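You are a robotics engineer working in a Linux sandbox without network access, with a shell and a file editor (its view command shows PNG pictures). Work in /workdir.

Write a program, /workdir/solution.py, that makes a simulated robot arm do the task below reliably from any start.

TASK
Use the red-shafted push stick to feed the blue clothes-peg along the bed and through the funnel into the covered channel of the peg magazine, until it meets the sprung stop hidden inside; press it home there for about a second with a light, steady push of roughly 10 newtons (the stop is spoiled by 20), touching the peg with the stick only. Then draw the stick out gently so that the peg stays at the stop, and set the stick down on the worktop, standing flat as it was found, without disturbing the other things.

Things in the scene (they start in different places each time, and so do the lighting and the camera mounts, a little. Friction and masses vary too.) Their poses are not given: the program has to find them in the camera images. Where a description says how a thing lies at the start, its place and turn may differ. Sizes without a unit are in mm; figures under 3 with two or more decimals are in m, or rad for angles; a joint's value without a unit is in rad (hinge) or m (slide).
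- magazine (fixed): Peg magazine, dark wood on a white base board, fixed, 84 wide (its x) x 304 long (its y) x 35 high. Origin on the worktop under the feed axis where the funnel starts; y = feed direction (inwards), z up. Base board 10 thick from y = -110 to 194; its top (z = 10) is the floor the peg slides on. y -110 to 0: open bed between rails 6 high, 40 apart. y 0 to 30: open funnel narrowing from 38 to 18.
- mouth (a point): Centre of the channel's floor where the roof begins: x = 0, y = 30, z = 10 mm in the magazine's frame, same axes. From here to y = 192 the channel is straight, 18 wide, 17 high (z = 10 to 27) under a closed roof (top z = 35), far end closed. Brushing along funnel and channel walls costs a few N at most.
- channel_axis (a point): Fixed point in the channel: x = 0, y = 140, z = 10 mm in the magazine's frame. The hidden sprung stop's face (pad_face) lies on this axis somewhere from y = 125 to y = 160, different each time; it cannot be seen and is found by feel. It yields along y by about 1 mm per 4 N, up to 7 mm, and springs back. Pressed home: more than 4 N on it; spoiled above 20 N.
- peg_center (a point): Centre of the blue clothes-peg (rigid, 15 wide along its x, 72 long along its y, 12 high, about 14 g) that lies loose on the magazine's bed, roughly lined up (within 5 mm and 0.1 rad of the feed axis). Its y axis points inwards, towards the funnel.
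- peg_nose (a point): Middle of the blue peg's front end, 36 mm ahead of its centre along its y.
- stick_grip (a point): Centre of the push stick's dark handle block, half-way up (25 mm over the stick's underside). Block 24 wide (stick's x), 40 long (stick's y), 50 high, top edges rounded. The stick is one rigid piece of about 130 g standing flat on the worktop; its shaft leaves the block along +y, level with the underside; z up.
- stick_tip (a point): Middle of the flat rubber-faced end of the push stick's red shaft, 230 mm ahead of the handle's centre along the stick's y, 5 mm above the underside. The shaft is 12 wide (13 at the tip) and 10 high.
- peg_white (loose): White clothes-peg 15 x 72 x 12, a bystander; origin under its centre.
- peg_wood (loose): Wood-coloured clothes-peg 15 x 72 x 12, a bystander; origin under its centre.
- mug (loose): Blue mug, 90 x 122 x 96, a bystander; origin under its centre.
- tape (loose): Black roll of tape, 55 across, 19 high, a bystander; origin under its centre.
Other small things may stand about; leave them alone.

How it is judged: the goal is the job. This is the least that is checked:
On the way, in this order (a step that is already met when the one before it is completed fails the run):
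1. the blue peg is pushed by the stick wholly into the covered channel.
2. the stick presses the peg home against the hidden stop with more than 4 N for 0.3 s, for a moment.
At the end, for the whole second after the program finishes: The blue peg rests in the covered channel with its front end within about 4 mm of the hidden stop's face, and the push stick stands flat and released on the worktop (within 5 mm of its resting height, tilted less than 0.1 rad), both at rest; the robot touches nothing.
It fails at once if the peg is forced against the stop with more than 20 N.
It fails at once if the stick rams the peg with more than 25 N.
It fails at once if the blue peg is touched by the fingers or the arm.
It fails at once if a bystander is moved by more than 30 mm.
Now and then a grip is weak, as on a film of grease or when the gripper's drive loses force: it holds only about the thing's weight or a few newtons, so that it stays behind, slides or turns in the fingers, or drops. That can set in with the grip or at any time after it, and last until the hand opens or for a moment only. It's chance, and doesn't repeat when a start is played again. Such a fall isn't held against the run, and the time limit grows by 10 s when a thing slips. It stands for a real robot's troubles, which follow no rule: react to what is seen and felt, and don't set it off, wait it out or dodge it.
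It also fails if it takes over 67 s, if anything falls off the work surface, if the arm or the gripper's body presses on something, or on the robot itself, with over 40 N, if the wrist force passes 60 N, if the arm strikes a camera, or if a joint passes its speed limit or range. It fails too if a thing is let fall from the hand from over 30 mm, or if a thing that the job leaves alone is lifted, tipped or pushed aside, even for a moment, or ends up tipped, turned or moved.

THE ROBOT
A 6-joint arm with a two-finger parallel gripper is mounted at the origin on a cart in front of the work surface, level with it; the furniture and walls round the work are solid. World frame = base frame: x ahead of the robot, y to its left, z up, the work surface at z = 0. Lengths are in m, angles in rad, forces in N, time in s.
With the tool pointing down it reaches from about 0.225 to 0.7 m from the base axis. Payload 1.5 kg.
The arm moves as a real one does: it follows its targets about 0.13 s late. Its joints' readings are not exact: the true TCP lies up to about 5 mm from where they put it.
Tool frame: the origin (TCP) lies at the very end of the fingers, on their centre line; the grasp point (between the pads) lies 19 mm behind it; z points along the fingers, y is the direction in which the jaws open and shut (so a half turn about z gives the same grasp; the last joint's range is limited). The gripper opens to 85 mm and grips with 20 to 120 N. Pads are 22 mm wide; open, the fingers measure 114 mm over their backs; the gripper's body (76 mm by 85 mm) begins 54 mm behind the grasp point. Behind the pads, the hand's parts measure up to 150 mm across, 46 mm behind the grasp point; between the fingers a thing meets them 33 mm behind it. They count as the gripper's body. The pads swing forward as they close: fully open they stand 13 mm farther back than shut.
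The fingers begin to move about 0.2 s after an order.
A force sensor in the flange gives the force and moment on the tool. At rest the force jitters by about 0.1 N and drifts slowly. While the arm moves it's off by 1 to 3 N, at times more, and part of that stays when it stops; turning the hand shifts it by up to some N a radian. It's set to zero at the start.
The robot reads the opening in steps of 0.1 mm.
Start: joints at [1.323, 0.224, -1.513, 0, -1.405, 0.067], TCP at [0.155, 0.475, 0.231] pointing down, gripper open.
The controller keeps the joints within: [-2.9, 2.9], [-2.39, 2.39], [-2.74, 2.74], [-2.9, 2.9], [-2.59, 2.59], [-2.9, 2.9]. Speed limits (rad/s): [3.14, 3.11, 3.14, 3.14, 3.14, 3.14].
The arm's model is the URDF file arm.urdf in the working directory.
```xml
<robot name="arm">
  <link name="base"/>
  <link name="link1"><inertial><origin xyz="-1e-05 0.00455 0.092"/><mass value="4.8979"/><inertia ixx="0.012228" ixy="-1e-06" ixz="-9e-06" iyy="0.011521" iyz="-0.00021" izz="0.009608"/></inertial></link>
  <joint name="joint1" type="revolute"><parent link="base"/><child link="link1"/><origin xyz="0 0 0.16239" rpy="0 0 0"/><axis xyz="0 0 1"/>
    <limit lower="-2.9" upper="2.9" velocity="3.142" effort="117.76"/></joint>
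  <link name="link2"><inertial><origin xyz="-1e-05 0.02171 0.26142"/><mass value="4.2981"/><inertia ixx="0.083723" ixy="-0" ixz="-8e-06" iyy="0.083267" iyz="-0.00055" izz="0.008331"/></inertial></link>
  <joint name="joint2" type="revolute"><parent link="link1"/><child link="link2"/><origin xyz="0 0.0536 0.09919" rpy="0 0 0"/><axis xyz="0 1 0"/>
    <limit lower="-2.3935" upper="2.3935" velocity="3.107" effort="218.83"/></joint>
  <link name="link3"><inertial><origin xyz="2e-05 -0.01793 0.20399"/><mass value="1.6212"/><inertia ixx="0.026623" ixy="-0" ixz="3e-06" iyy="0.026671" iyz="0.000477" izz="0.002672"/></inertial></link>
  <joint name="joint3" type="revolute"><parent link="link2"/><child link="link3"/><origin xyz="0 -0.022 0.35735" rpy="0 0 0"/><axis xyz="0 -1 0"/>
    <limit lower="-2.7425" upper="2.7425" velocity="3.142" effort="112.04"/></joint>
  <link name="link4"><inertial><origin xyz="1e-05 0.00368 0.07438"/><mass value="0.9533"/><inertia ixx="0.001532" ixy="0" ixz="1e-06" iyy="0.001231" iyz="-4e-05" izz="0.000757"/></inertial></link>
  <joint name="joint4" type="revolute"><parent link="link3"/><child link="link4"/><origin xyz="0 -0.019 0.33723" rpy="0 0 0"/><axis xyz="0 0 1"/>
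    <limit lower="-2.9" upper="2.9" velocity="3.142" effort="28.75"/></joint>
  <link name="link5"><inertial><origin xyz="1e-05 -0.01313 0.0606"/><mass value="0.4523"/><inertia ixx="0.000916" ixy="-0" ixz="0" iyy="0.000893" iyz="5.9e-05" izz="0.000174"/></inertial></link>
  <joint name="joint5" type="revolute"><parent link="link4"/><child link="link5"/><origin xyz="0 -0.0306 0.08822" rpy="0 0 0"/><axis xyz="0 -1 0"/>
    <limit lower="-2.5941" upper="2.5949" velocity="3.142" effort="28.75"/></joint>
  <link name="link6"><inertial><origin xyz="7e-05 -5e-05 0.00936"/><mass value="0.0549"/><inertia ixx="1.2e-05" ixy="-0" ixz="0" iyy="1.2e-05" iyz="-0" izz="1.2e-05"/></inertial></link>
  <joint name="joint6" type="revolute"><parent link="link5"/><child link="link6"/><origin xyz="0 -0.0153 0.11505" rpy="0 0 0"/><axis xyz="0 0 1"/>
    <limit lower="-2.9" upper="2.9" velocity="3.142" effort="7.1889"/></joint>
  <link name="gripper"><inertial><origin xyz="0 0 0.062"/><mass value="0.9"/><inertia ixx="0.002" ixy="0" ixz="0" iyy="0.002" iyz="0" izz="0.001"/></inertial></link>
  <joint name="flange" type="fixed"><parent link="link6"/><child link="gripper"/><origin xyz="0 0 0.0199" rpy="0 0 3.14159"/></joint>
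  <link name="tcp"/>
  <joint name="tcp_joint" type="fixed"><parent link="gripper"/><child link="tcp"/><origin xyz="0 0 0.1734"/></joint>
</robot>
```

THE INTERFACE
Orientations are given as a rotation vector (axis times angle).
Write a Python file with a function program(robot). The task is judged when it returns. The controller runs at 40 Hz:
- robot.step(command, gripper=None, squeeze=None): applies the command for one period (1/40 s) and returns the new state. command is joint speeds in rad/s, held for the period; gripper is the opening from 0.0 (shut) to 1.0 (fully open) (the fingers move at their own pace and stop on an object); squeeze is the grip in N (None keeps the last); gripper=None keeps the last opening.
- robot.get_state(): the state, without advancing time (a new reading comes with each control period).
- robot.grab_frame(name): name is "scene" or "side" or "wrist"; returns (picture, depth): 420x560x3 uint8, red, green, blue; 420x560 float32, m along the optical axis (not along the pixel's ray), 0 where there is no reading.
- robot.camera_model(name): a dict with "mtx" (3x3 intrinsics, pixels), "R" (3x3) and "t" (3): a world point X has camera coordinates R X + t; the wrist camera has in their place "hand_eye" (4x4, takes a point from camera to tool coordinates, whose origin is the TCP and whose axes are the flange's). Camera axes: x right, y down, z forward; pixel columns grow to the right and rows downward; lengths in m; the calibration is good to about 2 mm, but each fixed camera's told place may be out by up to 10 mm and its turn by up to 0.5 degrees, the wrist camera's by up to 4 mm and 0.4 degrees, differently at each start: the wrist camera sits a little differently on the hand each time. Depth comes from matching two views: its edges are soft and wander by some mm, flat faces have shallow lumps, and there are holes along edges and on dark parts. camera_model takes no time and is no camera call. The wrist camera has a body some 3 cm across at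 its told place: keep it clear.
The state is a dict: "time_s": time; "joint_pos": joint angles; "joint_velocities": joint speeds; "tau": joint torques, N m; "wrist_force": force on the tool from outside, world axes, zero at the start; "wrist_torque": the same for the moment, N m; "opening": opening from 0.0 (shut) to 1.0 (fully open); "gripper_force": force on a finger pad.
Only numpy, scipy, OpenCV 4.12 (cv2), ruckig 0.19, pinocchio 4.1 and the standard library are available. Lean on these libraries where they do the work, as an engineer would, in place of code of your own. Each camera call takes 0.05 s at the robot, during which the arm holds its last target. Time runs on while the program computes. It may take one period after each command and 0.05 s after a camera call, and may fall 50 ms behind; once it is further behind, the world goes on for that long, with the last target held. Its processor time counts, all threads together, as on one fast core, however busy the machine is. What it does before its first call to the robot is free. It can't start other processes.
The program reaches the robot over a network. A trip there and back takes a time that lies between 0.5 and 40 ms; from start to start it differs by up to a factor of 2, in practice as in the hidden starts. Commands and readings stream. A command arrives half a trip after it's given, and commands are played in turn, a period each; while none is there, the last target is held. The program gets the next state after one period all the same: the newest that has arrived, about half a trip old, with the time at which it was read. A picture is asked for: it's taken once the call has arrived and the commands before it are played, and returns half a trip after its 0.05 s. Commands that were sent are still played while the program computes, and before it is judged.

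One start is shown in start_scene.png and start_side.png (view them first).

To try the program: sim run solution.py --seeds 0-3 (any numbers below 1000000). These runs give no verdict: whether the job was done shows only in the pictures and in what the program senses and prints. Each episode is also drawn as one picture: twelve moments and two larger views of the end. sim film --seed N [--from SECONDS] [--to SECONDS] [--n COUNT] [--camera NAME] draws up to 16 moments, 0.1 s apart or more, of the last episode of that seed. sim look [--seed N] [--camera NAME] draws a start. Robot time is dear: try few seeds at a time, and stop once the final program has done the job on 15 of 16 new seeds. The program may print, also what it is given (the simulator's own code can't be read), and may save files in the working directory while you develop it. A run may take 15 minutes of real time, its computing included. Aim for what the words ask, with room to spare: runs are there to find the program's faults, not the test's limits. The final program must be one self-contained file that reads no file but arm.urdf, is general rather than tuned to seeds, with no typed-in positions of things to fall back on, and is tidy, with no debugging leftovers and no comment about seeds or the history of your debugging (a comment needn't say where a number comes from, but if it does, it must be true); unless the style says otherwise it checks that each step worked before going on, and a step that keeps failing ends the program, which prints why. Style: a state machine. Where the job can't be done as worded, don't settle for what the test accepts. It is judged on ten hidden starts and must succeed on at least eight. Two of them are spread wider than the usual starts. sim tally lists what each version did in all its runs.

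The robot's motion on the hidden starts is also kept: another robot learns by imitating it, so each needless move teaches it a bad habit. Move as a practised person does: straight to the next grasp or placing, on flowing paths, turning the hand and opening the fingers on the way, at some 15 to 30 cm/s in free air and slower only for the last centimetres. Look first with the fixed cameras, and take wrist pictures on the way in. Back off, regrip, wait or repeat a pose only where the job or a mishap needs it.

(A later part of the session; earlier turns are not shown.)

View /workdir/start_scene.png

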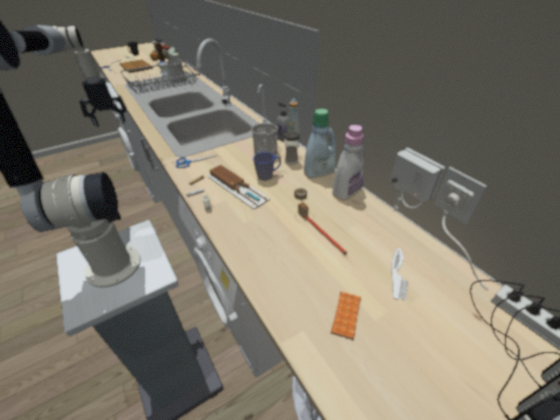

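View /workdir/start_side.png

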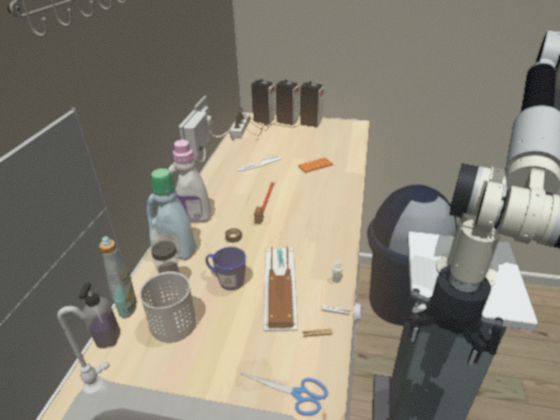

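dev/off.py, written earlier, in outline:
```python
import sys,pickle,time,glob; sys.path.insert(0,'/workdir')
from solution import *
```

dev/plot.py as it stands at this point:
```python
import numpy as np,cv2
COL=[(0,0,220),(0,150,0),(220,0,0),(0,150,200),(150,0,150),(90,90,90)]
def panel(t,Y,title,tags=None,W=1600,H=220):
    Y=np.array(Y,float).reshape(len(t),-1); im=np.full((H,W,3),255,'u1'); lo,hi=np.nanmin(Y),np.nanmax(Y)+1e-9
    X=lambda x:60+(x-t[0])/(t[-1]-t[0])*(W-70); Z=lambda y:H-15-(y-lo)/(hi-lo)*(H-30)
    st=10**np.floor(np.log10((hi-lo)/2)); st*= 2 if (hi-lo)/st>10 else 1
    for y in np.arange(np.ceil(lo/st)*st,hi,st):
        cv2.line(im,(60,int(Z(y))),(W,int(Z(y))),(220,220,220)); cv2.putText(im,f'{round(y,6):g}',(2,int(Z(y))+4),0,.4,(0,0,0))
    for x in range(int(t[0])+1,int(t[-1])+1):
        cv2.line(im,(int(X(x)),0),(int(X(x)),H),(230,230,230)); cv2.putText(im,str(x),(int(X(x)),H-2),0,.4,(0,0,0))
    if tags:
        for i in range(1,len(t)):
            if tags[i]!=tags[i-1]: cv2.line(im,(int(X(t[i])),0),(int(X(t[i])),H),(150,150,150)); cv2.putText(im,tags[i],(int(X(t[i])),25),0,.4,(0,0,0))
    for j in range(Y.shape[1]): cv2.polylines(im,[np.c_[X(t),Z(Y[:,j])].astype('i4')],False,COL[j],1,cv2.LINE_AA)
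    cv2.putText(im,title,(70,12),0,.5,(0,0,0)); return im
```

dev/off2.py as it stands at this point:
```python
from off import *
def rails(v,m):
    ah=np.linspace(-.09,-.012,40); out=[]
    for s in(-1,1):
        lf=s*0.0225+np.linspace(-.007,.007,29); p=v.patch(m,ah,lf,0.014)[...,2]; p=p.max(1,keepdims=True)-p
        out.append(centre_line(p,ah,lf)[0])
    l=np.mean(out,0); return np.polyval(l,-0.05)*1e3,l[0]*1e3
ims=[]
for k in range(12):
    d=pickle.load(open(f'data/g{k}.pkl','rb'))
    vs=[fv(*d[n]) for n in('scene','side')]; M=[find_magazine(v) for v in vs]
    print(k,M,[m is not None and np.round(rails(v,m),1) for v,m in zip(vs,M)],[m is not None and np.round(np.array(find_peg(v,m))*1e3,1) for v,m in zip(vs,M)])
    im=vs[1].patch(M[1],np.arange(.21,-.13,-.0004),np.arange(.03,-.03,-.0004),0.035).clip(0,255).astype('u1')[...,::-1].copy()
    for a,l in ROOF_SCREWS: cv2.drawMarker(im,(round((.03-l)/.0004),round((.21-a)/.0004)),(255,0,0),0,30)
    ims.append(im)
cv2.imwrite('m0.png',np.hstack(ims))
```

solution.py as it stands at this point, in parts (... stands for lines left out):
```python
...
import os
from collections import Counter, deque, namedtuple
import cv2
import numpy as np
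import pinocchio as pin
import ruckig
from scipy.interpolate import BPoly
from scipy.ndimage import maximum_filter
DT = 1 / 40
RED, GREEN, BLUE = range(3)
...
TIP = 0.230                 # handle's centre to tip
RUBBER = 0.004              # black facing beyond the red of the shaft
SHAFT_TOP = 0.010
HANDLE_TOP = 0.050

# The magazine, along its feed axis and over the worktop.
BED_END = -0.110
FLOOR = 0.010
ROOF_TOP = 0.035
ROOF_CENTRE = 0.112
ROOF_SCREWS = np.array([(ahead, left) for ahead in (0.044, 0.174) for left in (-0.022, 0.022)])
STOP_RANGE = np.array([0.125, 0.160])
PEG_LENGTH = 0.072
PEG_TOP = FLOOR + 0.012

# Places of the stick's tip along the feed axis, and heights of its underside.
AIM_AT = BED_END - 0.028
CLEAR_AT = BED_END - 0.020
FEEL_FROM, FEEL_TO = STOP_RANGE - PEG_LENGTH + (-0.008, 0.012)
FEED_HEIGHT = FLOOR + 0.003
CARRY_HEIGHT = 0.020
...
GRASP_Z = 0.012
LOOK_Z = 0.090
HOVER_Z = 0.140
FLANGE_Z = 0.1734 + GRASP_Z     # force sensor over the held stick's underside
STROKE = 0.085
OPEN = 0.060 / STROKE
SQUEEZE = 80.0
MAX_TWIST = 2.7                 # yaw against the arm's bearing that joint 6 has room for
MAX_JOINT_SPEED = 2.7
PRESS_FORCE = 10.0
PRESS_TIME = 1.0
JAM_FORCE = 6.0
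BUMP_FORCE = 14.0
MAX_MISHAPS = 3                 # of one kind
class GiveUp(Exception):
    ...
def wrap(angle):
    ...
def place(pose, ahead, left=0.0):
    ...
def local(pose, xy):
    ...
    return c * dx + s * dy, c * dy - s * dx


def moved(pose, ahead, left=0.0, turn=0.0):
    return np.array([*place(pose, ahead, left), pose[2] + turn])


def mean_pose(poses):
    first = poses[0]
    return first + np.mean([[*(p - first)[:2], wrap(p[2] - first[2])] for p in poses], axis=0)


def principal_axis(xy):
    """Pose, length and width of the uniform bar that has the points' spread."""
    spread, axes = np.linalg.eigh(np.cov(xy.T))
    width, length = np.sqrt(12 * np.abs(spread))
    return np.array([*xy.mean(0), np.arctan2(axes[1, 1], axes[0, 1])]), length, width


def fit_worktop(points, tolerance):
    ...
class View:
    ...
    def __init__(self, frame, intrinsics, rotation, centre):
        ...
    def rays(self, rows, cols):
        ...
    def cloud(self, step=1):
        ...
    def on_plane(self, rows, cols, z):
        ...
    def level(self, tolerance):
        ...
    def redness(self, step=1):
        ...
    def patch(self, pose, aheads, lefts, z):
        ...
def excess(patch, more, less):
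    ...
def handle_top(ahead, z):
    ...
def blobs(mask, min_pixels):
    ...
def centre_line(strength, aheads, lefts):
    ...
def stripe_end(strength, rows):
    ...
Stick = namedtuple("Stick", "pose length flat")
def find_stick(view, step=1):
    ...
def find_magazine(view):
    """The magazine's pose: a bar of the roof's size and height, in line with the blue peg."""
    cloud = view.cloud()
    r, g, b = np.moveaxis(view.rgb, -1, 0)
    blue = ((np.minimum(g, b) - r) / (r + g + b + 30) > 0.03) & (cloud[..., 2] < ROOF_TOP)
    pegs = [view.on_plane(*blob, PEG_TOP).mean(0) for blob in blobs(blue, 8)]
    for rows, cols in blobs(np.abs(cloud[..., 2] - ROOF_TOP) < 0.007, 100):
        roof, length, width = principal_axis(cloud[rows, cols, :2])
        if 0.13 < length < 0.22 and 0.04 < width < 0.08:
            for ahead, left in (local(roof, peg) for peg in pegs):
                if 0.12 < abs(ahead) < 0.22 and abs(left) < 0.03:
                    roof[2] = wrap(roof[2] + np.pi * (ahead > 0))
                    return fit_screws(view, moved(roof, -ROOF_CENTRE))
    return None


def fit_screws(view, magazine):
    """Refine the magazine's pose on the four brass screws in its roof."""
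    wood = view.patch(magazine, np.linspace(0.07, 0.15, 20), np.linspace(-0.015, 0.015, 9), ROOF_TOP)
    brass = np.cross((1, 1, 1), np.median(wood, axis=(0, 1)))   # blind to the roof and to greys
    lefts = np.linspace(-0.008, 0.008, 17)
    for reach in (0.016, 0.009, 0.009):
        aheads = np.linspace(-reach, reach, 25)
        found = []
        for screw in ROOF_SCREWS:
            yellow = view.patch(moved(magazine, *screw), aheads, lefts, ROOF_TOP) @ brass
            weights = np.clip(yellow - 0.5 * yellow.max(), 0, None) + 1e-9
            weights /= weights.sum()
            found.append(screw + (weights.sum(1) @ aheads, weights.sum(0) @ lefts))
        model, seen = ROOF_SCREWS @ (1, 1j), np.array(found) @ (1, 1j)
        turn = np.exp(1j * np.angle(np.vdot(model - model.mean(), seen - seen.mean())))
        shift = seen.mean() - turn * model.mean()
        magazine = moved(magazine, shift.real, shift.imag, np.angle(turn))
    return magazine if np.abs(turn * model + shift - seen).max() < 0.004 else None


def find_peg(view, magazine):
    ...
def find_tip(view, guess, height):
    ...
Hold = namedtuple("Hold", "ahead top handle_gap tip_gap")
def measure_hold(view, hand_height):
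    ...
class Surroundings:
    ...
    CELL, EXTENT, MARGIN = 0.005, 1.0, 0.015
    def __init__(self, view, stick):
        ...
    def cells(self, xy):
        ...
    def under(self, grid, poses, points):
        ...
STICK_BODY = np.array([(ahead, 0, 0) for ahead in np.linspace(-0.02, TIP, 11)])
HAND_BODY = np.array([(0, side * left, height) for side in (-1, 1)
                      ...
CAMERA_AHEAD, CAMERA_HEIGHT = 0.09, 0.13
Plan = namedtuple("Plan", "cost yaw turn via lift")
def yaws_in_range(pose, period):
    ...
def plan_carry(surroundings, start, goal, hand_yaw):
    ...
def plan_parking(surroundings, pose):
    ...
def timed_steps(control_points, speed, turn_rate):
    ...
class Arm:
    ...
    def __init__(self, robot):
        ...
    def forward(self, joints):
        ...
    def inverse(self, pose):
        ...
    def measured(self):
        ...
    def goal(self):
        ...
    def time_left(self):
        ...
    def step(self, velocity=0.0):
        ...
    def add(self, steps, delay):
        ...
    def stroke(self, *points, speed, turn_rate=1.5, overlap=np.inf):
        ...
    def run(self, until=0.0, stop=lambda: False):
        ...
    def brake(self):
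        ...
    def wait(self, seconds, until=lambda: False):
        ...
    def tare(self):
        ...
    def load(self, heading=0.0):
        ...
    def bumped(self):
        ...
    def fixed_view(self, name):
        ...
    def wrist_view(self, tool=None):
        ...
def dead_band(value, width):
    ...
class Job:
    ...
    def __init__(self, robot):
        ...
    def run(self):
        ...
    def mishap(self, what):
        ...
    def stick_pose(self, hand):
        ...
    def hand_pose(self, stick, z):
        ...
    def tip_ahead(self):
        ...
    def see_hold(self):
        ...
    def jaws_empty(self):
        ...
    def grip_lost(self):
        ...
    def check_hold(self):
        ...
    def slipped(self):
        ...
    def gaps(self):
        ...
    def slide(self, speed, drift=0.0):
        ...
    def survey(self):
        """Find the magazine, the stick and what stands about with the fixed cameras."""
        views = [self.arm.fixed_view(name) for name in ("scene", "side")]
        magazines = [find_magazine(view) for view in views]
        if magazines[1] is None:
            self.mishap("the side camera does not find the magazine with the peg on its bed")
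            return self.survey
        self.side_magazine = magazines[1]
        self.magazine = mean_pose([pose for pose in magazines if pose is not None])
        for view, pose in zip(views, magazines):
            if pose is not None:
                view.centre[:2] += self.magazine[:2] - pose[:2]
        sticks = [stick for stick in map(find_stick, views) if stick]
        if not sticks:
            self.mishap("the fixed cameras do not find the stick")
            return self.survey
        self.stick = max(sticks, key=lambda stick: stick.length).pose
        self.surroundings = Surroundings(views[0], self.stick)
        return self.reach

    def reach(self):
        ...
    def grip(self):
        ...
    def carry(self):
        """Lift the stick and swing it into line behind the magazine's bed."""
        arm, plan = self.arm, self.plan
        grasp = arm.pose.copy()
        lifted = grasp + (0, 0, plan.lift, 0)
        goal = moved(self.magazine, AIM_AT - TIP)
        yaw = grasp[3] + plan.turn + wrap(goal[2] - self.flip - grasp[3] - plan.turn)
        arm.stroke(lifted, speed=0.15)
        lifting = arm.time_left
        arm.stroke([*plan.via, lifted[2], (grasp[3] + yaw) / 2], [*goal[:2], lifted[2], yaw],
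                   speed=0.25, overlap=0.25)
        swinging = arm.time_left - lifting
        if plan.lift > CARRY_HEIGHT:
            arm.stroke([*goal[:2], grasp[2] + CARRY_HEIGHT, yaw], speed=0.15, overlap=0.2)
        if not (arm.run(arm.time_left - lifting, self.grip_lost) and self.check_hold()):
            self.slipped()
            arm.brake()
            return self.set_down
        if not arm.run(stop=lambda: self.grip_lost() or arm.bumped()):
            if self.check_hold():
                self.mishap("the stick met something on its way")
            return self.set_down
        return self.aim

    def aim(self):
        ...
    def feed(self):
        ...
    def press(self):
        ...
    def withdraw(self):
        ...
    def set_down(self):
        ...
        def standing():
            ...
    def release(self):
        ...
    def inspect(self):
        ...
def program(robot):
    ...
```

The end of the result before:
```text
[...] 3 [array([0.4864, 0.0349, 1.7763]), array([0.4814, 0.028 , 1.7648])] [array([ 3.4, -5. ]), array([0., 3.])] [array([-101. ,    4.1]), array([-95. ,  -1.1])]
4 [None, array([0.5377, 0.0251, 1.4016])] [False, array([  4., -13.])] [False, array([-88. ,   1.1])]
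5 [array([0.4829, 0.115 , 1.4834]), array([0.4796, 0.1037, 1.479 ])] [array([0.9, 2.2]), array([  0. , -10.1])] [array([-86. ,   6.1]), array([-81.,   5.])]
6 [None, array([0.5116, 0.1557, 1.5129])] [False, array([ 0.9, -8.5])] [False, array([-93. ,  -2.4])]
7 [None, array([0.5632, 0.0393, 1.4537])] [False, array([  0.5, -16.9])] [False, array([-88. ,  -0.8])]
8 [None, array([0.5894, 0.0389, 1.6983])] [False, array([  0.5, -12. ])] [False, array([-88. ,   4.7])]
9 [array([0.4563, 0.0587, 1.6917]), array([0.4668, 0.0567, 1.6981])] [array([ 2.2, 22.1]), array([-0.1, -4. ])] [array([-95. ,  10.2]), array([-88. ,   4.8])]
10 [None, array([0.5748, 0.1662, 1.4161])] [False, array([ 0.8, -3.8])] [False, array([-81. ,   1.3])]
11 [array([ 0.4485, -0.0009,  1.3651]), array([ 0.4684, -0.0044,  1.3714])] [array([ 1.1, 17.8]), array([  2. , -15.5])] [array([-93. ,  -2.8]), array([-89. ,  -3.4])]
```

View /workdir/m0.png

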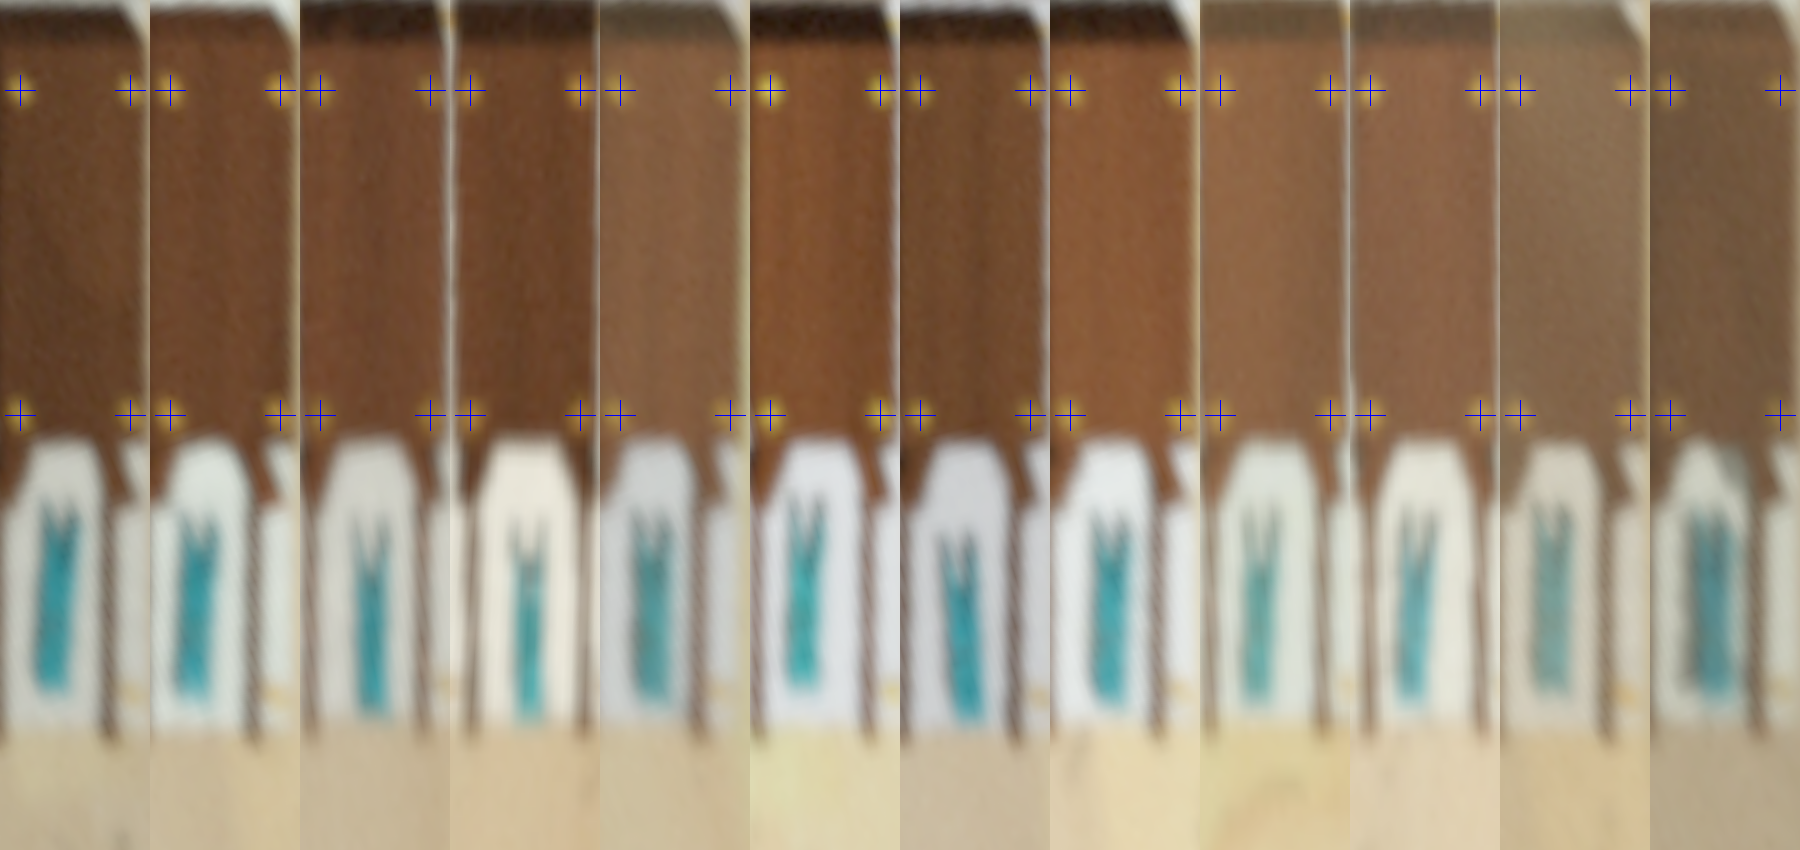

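```bash
cd /workdir; python - <<'E'
s=open('solution.py').read()
def rep(a,b):
    global s
    assert s.count(a)==1,a
    s=s.replace(a,b)
rep('''    lefts = np.linspace(-0.008, 0.008, 17)
    for reach in (0.016, 0.009, 0.009):
        aheads = np.linspace(-reach, reach, 25)
        found = []
        for screw in ROOF_SCREWS:
            yellow = view.patch(moved(magazine, *screw), aheads, lefts, ROOF_TOP) @ brass
''','''    lefts = np.linspace(-0.009, 0.009, 19)
    for reach in (0.018, 0.010, 0.010):
        aheads = np.linspace(-reach, reach, 25)
        found = []
        for screw in ROOF_SCREWS:
            beside = moved(magazine, screw[0] + np.copysign(0.028, ROOF_CENTRE - screw[0]), screw[1])
            plain = view.patch(beside, aheads, lefts, ROOF_TOP).mean(0)     # the roof's edge alone
            yellow = (view.patch(moved(magazine, *screw), aheads, lefts, ROOF_TOP) - plain) @ brass
''')
open('solution.py','w').write(s)
E
cat > dev/off2.py <<'E'
from off import *
def rails(v,m):
    ah=np.linspace(-.085,-.02,40); out=[]
    for s in(-1,1):
        lf=s*0.0225+np.linspace(-.007,.007,29); p=v.patch(m,ah,lf,0.014)[...,2]; p=p.max(1,keepdims=True)-p
        out.append(centre_line(p,ah,lf)[0])
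    l=np.mean(out,0)
    ah=np.arange(-.13,-.09,.0005); p=v.patch(m,ah,np.array([-.014,-.013,.013,.014]),0.01).mean(1); e=ah[np.argmax(np.gradient(cv2.GaussianBlur(p[:,2:]-p[:,:1],(1,15),0)[:,0]))]
    ah=np.arange(.015,.045,.0005); p=v.patch(m,ah,np.array([-.003,0,.003]),0.035).mean(1); e2=ah[np.argmin(np.gradient(cv2.GaussianBlur(p[:,1:2],(1,15),0)[:,0]))]
    return np.polyval(l,-0.05)*1e3,l[0]*1e3,e*1e3,e2*1e3
for k in range(12):
    d=pickle.load(open(f'data/g{k}.pkl','rb'))
    vs=[fv(*d[n]) for n in('scene','side')]; M=[find_magazine(v) for v in vs]
    print(k,M,[m is not None and np.round(rails(v,m),1) for v,m in zip(vs,M)])
E
python dev/off2.py
```

```text
0 [None, array([0.4725, 0.0995, 1.3594])] [False, array([   0.8,    3.4, -108. ,   33.5])]
1 [array([0.5498, 0.0784, 1.4023]), array([0.5607, 0.0733, 1.3993])] [array([   1.1,   -7. , -125.5,   17. ]), array([   1.9,   -2.6, -110. ,   32. ])]
2 [array([0.5   , 0.0219, 1.6402]), array([0.5   , 0.0189, 1.6019])] [array([   3. ,  -24.5, -122. ,   16.5]), array([  -0.2,    0.4, -109. ,   34.5])]
3 [None, array([0.4813, 0.028 , 1.7645])] [False, array([  -0. ,    2.8, -111.5,   33.5])]
4 [None, array([0.5354, 0.0257, 1.394 ])] [False, array([   1.7,   -2.3, -107. ,   33. ])]
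5 [array([0.4819, 0.1155, 1.4923]), array([0.4797, 0.1037, 1.4796])] [array([   0.2,   -8.4, -120.5,   17.5]), array([   0.4,   -0.7, -109. ,   33.5])]
6 [None, array([0.5117, 0.1556, 1.5131])] [False, array([   1.1,    0. , -108.5,   33. ])]
7 [array([0.5623, 0.041 , 1.4827]), array([0.5629, 0.0394, 1.453 ])] [array([   3.2,  -22.8, -123. ,   43.5]), array([   0.6,    0.2, -109.5,   33.5])]
8 [None, array([0.5896, 0.0389, 1.6986])] [False, array([   0.8,   -4.5, -108.5,   33. ])]
9 [array([0.4526, 0.0583, 1.6854]), array([0.4668, 0.0566, 1.6979])] [array([  -1.5,   26.6, -119.5,   18. ]), array([  -0.2,   -2.6, -108.5,   33.5])]
10 [None, array([0.5741, 0.1663, 1.4161])] [False, array([   0.3,    6.2, -108.5,   31.5])]
11 [array([ 0.4482, -0.0005,  1.3662]), array([ 0.4685, -0.0044,  1.3721])] [array([   0.5,    6. , -124.5,   19. ]), array([   2.1,   -7.8, -108.5,   31. ])]
```

```bash
cd /workdir; python - <<'E'
s=open('solution.py').read()
def rep(a,b):
    global s
    assert s.count(a)==1,a
    s=s.replace(a,b)
rep("return fit_screws(view, moved(roof, -ROOF_CENTRE))","return moved(roof, -ROOF_CENTRE)")
rep("The magazine's pose: a bar","The magazine's rough pose: a bar")
rep("view.patch(beside, aheads, lefts, ROOF_TOP)","view.patch(beside, aheads, lefts, SCREW_TOP)")
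rep("*screw), aheads, lefts, ROOF_TOP)","*screw), aheads, lefts, SCREW_TOP)")
rep("ROOF_CENTRE = 0.112\n","ROOF_CENTRE = 0.112\nSCREW_TOP = 0.0365\n")
rep(s[s.index("def mean_pose"):s.index("def principal_axis")],"")
rep(s[s.index('        views = [self.arm.fixed_view(name)'):s.index("        sticks = [stick for")],'''        scene, side = views = [self.arm.fixed_view(name) for name in ("scene", "side")]
        rough = find_magazine(side)
        self.magazine = None if rough is None else fit_screws(side, rough)
        if self.magazine is None:
            self.mishap("the side camera does not find the magazine with the peg on its bed")
            return self.survey
        self.side_magazine = self.magazine.copy()
        second = find_magazine(scene)
        if second is not None:      # the two cameras meet half-way
            shift = (place(second, ROOF_CENTRE) - place(self.magazine, ROOF_CENTRE)) / 2
            self.magazine[:2] += shift
            side.centre[:2] += shift
            scene.centre[:2] -= shift
''')
rep("        swinging = arm.time_left - lifting\n","")
open('solution.py','w').write(s)
E
cat > dev/run.py <<'E'
import sys,pickle,os,importlib,traceback; sys.path.insert(0,'/workdir')
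import numpy as np, solution as S
FAULT=None
class Spy:
    def __init__(s,r): s.r=r; s.log=[]; s.pics=[]; s.tag=''; s.job=None; s.hook=None
    def get_state(s): return s.r.get_state()
    def camera_model(s,n): return s.r.camera_model(n)
    def grab_frame(s,n):
        f=s.r.grab_frame(n); s.pics.append(dict(name=n,frame=f,cam=s.r.camera_model(n),st=s.r.get_state(),tag=s.tag)); return f
    def step(s,c,gripper=None,squeeze=None):
        if s.hook: gripper,squeeze=s.hook(s,gripper,squeeze)
        st=s.r.step(c,gripper=gripper,squeeze=squeeze); j=s.job
        s.log.append(dict(st,tag=s.tag,pose=j.arm.pose.copy(),zero=j.arm.zero.copy(),mag=j.magazine,yl=j.yielded.copy(),tip=j.tip_ahead() if j.hold else np.nan)); return st
def go(robot,hook=None):
    S.cv2.setNumThreads(1)
    spy=Spy(robot); spy.hook=hook; j=spy.job=S.Job(spy); state=j.survey; tr=[]; info={}
    try:
        while state:
            spy.tag=state.__name__; spy.t0=j.arm.state['time_s']; tr.append(f"{spy.tag}@{spy.t0:.1f}"); before=j.magazine; state=state()
            if spy.tag=='grip' and j.hold: print('grip',np.round(np.hstack(j.plan),2),'flip',round(j.flip),'hold',np.round(np.array(j.hold)*1e3,1))
            if spy.tag=='aim' and j.peg: print('aim: mag moved',np.round(np.r_[S.local(before,j.magazine),j.magazine[2]-before[2]]*1e3,1),'peg',np.round(np.array(j.peg)*1e3,1),'gaps',np.round(np.array(j.gaps())*1e3,1))
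            if spy.tag=='press': print('yielded',np.round(j.yielded*1e3,1),'hold',np.round(np.array(j.hold)*1e3,1))
    except S.GiveUp as e: print('gave up',e)
    except Exception: print(traceback.format_exc())
    print(' '.join(tr))
    m=j.side_magazine; key='%03d_%03d'%(round(m[0]*1e3),round(m[1]*1e3)) if m is not None else 'none'
    print('log',key); pickle.dump((spy.log,spy.pics,dict(side=m,flip=j.flip,mag=j.magazine)),open(f'/workdir/data/r{key}.pkl','wb'))
def program(robot): go(robot)
E
cat > dev/show.py <<'E'
import sys,pickle; sys.path.insert(0,'dev'); sys.path.insert(0,'.')
from plot import *
import solution as S
class R:
    def get_state(s): return dict(joint_pos=np.array([1.323,0.224,-1.513,0,-1.405,0.067]))
arm=S.Arm(R())
log,pics,info=pickle.load(open(f'data/r{sys.argv[1]}.pkl','rb'))
g=lambda k:np.array([l[k] for l in log]); t=g('time_s'); tg=list(g('tag'))
Rm=S.pin.rpy.rpyToMatrix(0,0,info['mag'][2]); z=g('zero')
P=np.array([arm.forward(q)[:3,3] for q in g('joint_pos')]); V=np.gradient(P,t,axis=0)
ims=[panel(t,(g('wrist_force')-z[:,:3])@Rm,'F ahead,left,up',tg,H=300),panel(t,((g('wrist_torque')-z[:,3:])@Rm).clip(-.6,.6),'M',tg),panel(t,np.c_[np.linalg.norm(V,axis=1),abs(g('joint_velocities')[:,5])/10,P[:,2]],'speed,q6/10,z',tg),panel(t,g('yl')*1e3,'yield',tg,H=120),panel(t,np.c_[g('opening')*85,g('gripper_force'),g('tip')*1e3],'grip,tip',tg)]
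cv2.imwrite(sys.argv[2],np.vstack(ims))
E
sim run dev/run.py --seeds 0,3
```

```text
seed 0: ran (23.63 s, 0.09 s of it while the program computed)
  peaks (forces smoothed over 0.04 s; joint_speed as a share of its limit): {'wrist_N': 12.69, 'joint_speed': 0.28}
  printed:
    grip [ 2.77  1.58 -0.22  0.44 -0.34  0.02] flip 0 hold [ 2.5 40.5 -0.   0.1]
    aim: mag moved [10.  -0.3 -4.9] peg [-83.    1.6] gaps [20.8 20.6]
    17.0 s: pressed with 10.0 N, the peg's nose at 158 mm
    yielded [-0.3  0.1] hold [ 2.4 40.5 13.8 13.2]
    22.3 s: done
    survey@0.0 reach@0.1 grip@5.0 carry@5.5 aim@7.1 feed@7.4 press@12.1 withdraw@17.7 set_down@19.9 release@21.0 inspect@22.2
    log 472_101
seed 3: ran (21.99 s, 0.12 s of it while the program computed)
  peaks (forces smoothed over 0.04 s; joint_speed as a share of its limit): {'wrist_N': 9.95, 'joint_speed': 0.36}
  printed:
    grip [ 3.21 -0.4  -1.14  0.52 -0.36  0.02] flip 3 hold [-1.5 41.4 -0.1 -0.4]
    aim: mag moved [ 3.  -4.3  4.6] peg [-94.   -3.7] gaps [20.4 20.4]
    15.5 s: pressed with 10.0 N, the peg's nose at 140 mm
    yielded [-0.1  0. ] hold [-1.5 41.4 14.1 13. ]
    20.6 s: done
    survey@0.0 reach@0.1 grip@4.8 carry@5.4 aim@7.3 feed@7.7 press@12.3 withdraw@16.3 set_down@18.2 release@19.3 inspect@20.5
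    log 500_020
seed 0 drawn, picture: /workdir/pics/film_16_0.png
seed 3 drawn, picture: /workdir/pics/film_16_3.png
2 run
```

```bash
cd /workdir; python dev/show.py 472_101 m0.png; python dev/show.py 500_020 m1.png
```

View /workdir/pics/film_16_3.png

View /workdir/m0.png

View /workdir/m1.png

```text
/workdir/dev/plot.py:14: RuntimeWarning: invalid value encountered in cast
  for j in range(Y.shape[1]): cv2.polylines(im,[np.c_[X(t),Z(Y[:,j])].astype('i4')],False,COL[j],1,cv2.LINE_AA)
/workdir/dev/plot.py:14: RuntimeWarning: invalid value encountered in cast
  for j in range(Y.shape[1]): cv2.polylines(im,[np.c_[X(t),Z(Y[:,j])].astype('i4')],False,COL[j],1,cv2.LINE_AA)
```

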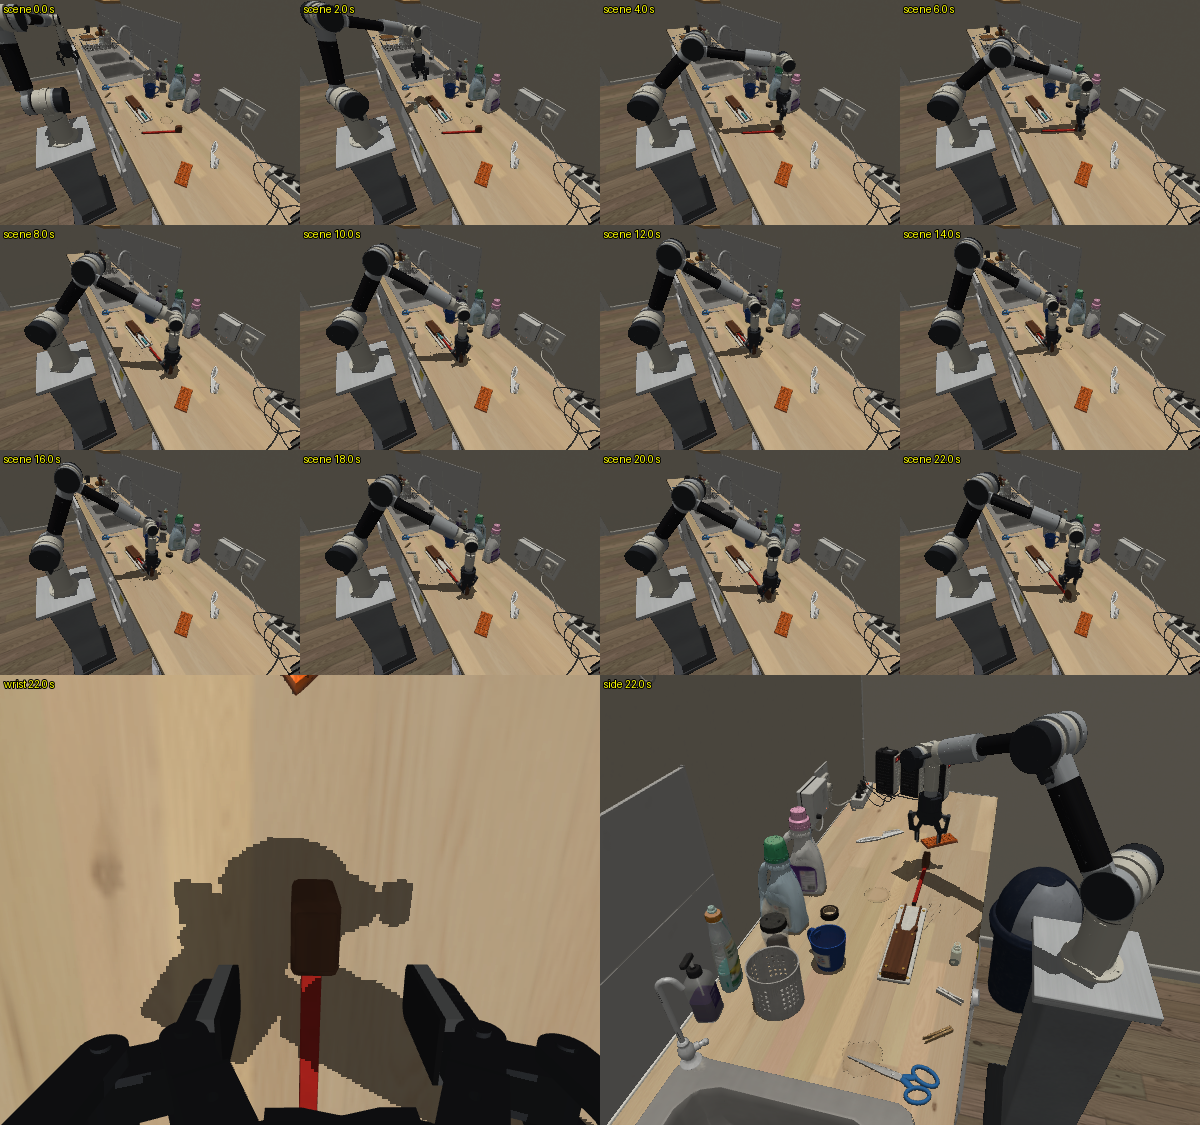

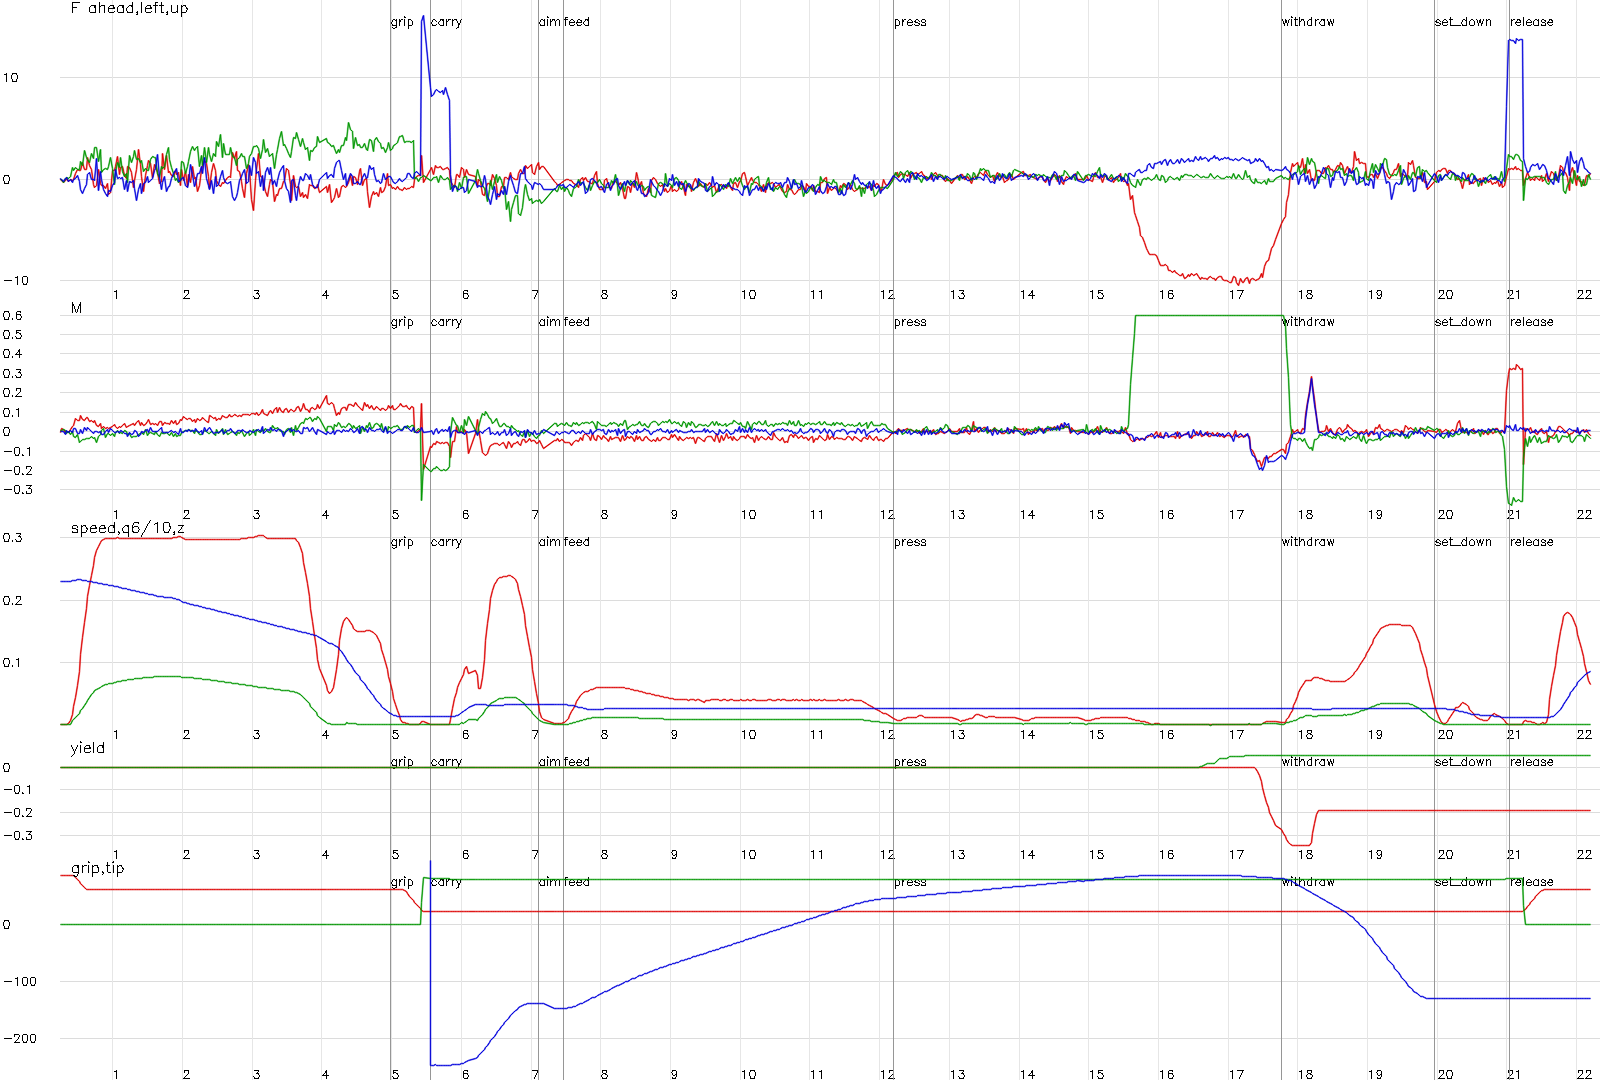

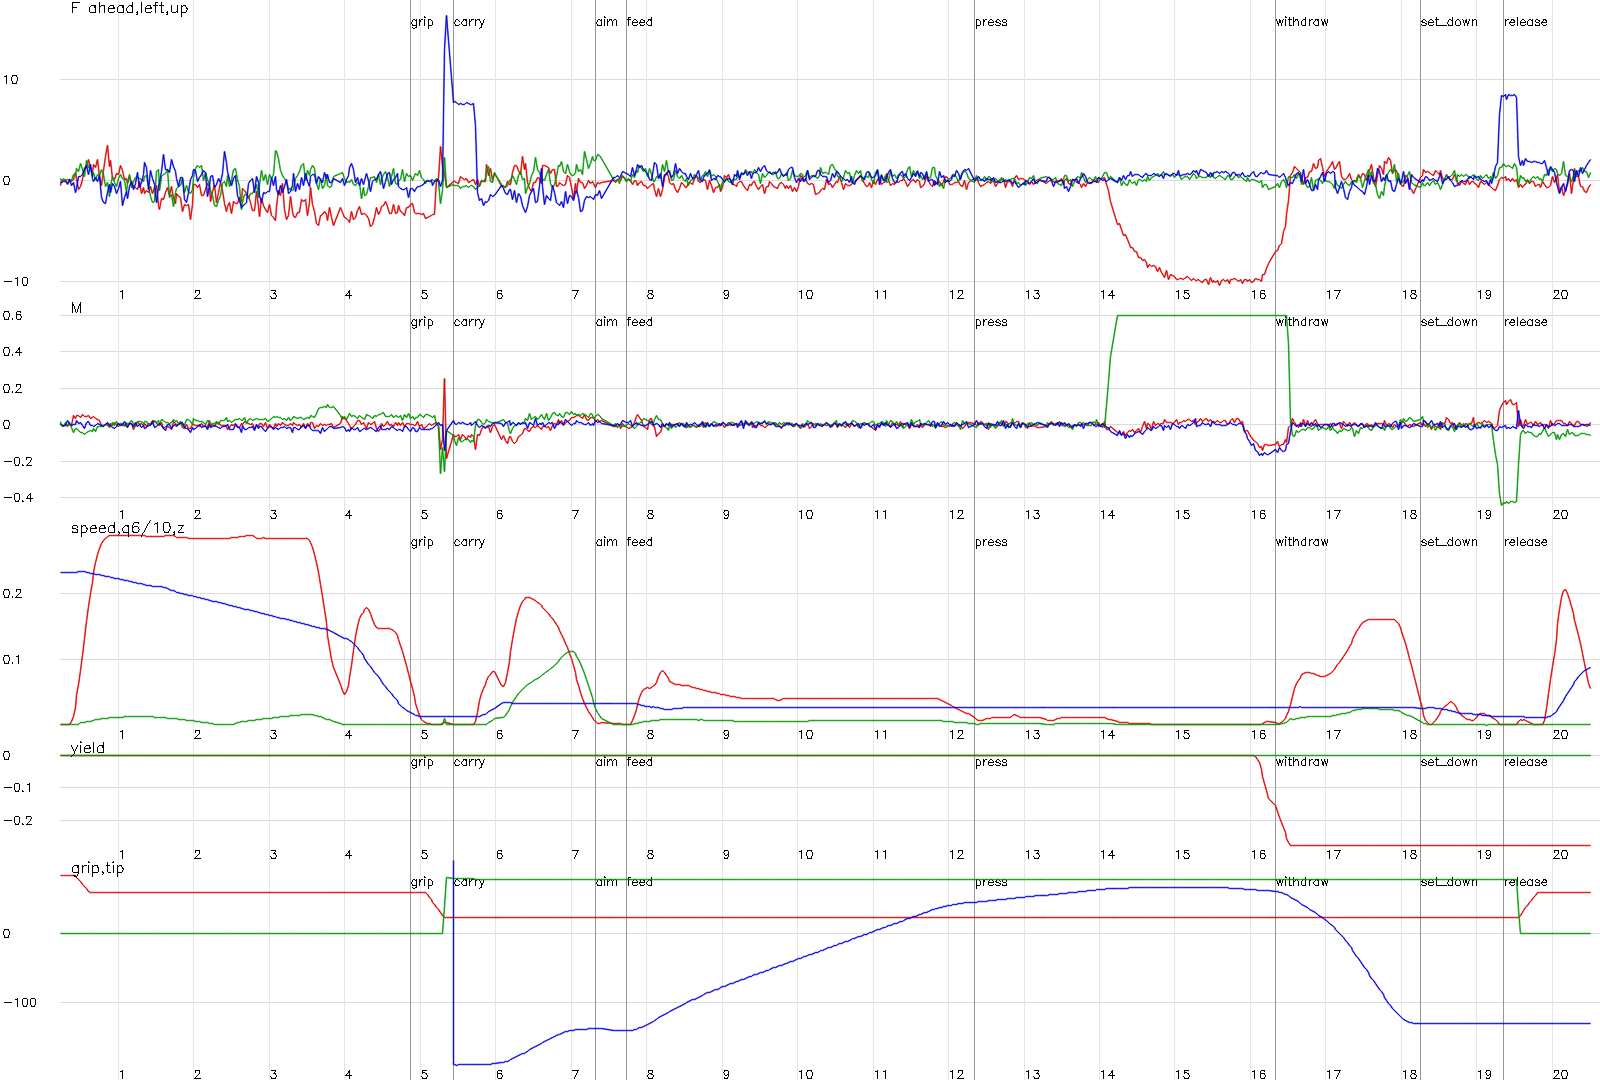

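```bash
cd /workdir; cat > dev/off3.py <<'E'
from off import *
ims=[]
for key in sys.argv[1:]:
    log,pics,info=pickle.load(open(f'data/r{key}.pkl','rb'))
    for p in pics:
        if p['name']=='wrist' and p['tag'] in('grip','carry','aim','press','set_down'):
            c=pin.SE3(pin.rpy.rpyToMatrix(np.pi,0,-info['flip']),np.zeros(3)).homogeneous@p['cam']['hand_eye']
            v=View(p['frame'],p['cam']['mtx'],c[:3,:3].T,c[:3,3]); C=v.cloud()
            S_=C[(abs(C[...,1])<0.006)&(abs(C[...,0])<0.04)&(C[...,2]>0.005)&(C[...,2]<0.047)]
            a,t=handle_top(*S_[S_[:,2]>0.025][:,[0,2]].T)
            T=S_[(abs(S_[:,0]-a)<0.013)&(S_[:,2]>t-0.004)]; F=S_[(S_[:,2]<t-0.008)&(abs(abs(S_[:,0]-a)-0.02)<0.005)]
            red=cv2.erode((v.redness(2) > 0.1).astype(np.uint8), np.ones((5, 5), np.uint8)).sum()
            print(key,p['tag'],np.round(np.r_[np.polyfit(T[:,0],T[:,2],1)[0]*230,-np.polyfit(F[:,2],F[:,0],1)[0]*230,np.median(F[:,0])*1e3,a*1e3,t*1e3],2),red)
            last=p['frame'][0] if p['tag']=='press' else None
            if last is not None: keep=last
    ims.append(keep[...,::-1])
cv2.imwrite('m0.png',np.hstack(ims))
E
python dev/off3.py 472_101 500_020
```

View /workdir/m0.png

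```text
472_101 grip [-8.44 12.83 20.18  2.57 40.56] 1440
472_101 carry [-8.04  5.18 20.16  2.52 40.49] 1493
472_101 aim [-10.11  -0.04  20.12   2.59  40.55] 1463
472_101 press [-8.92  8.48 20.09  2.46 40.53] 1405
472_101 press [-9.01 10.97 20.16  2.65 40.57] 1396
472_101 press [-9.67  8.29 20.09  2.67 40.55] 1392
472_101 press [-8.16  4.67 20.12  2.47 40.56] 1411
472_101 press [-9.26 12.65 20.09  2.57 40.54] 1412
472_101 set_down [-9.13  6.98 20.17  2.68 40.56] 1468
500_020 grip [  9.26 -10.77 -18.74  -1.47  41.35] 48
500_020 carry [  8.9   -3.23 -18.76  -1.43  41.35] 49
500_020 aim [  9.3  -13.23 -18.8   -1.4   41.39] 49
500_020 press [  8.36 -18.43 -18.73  -1.36  41.39] 44
500_020 press [  8.14  -5.73 -18.73  -1.33  41.38] 41
500_020 press [  8.2   -6.88 -18.77  -1.41  41.37] 44
500_020 press [  8.58 -11.74 -18.82  -1.48  41.37] 50
500_020 set_down [  8.05 -18.49 -18.73  -1.37  41.42] 41
```

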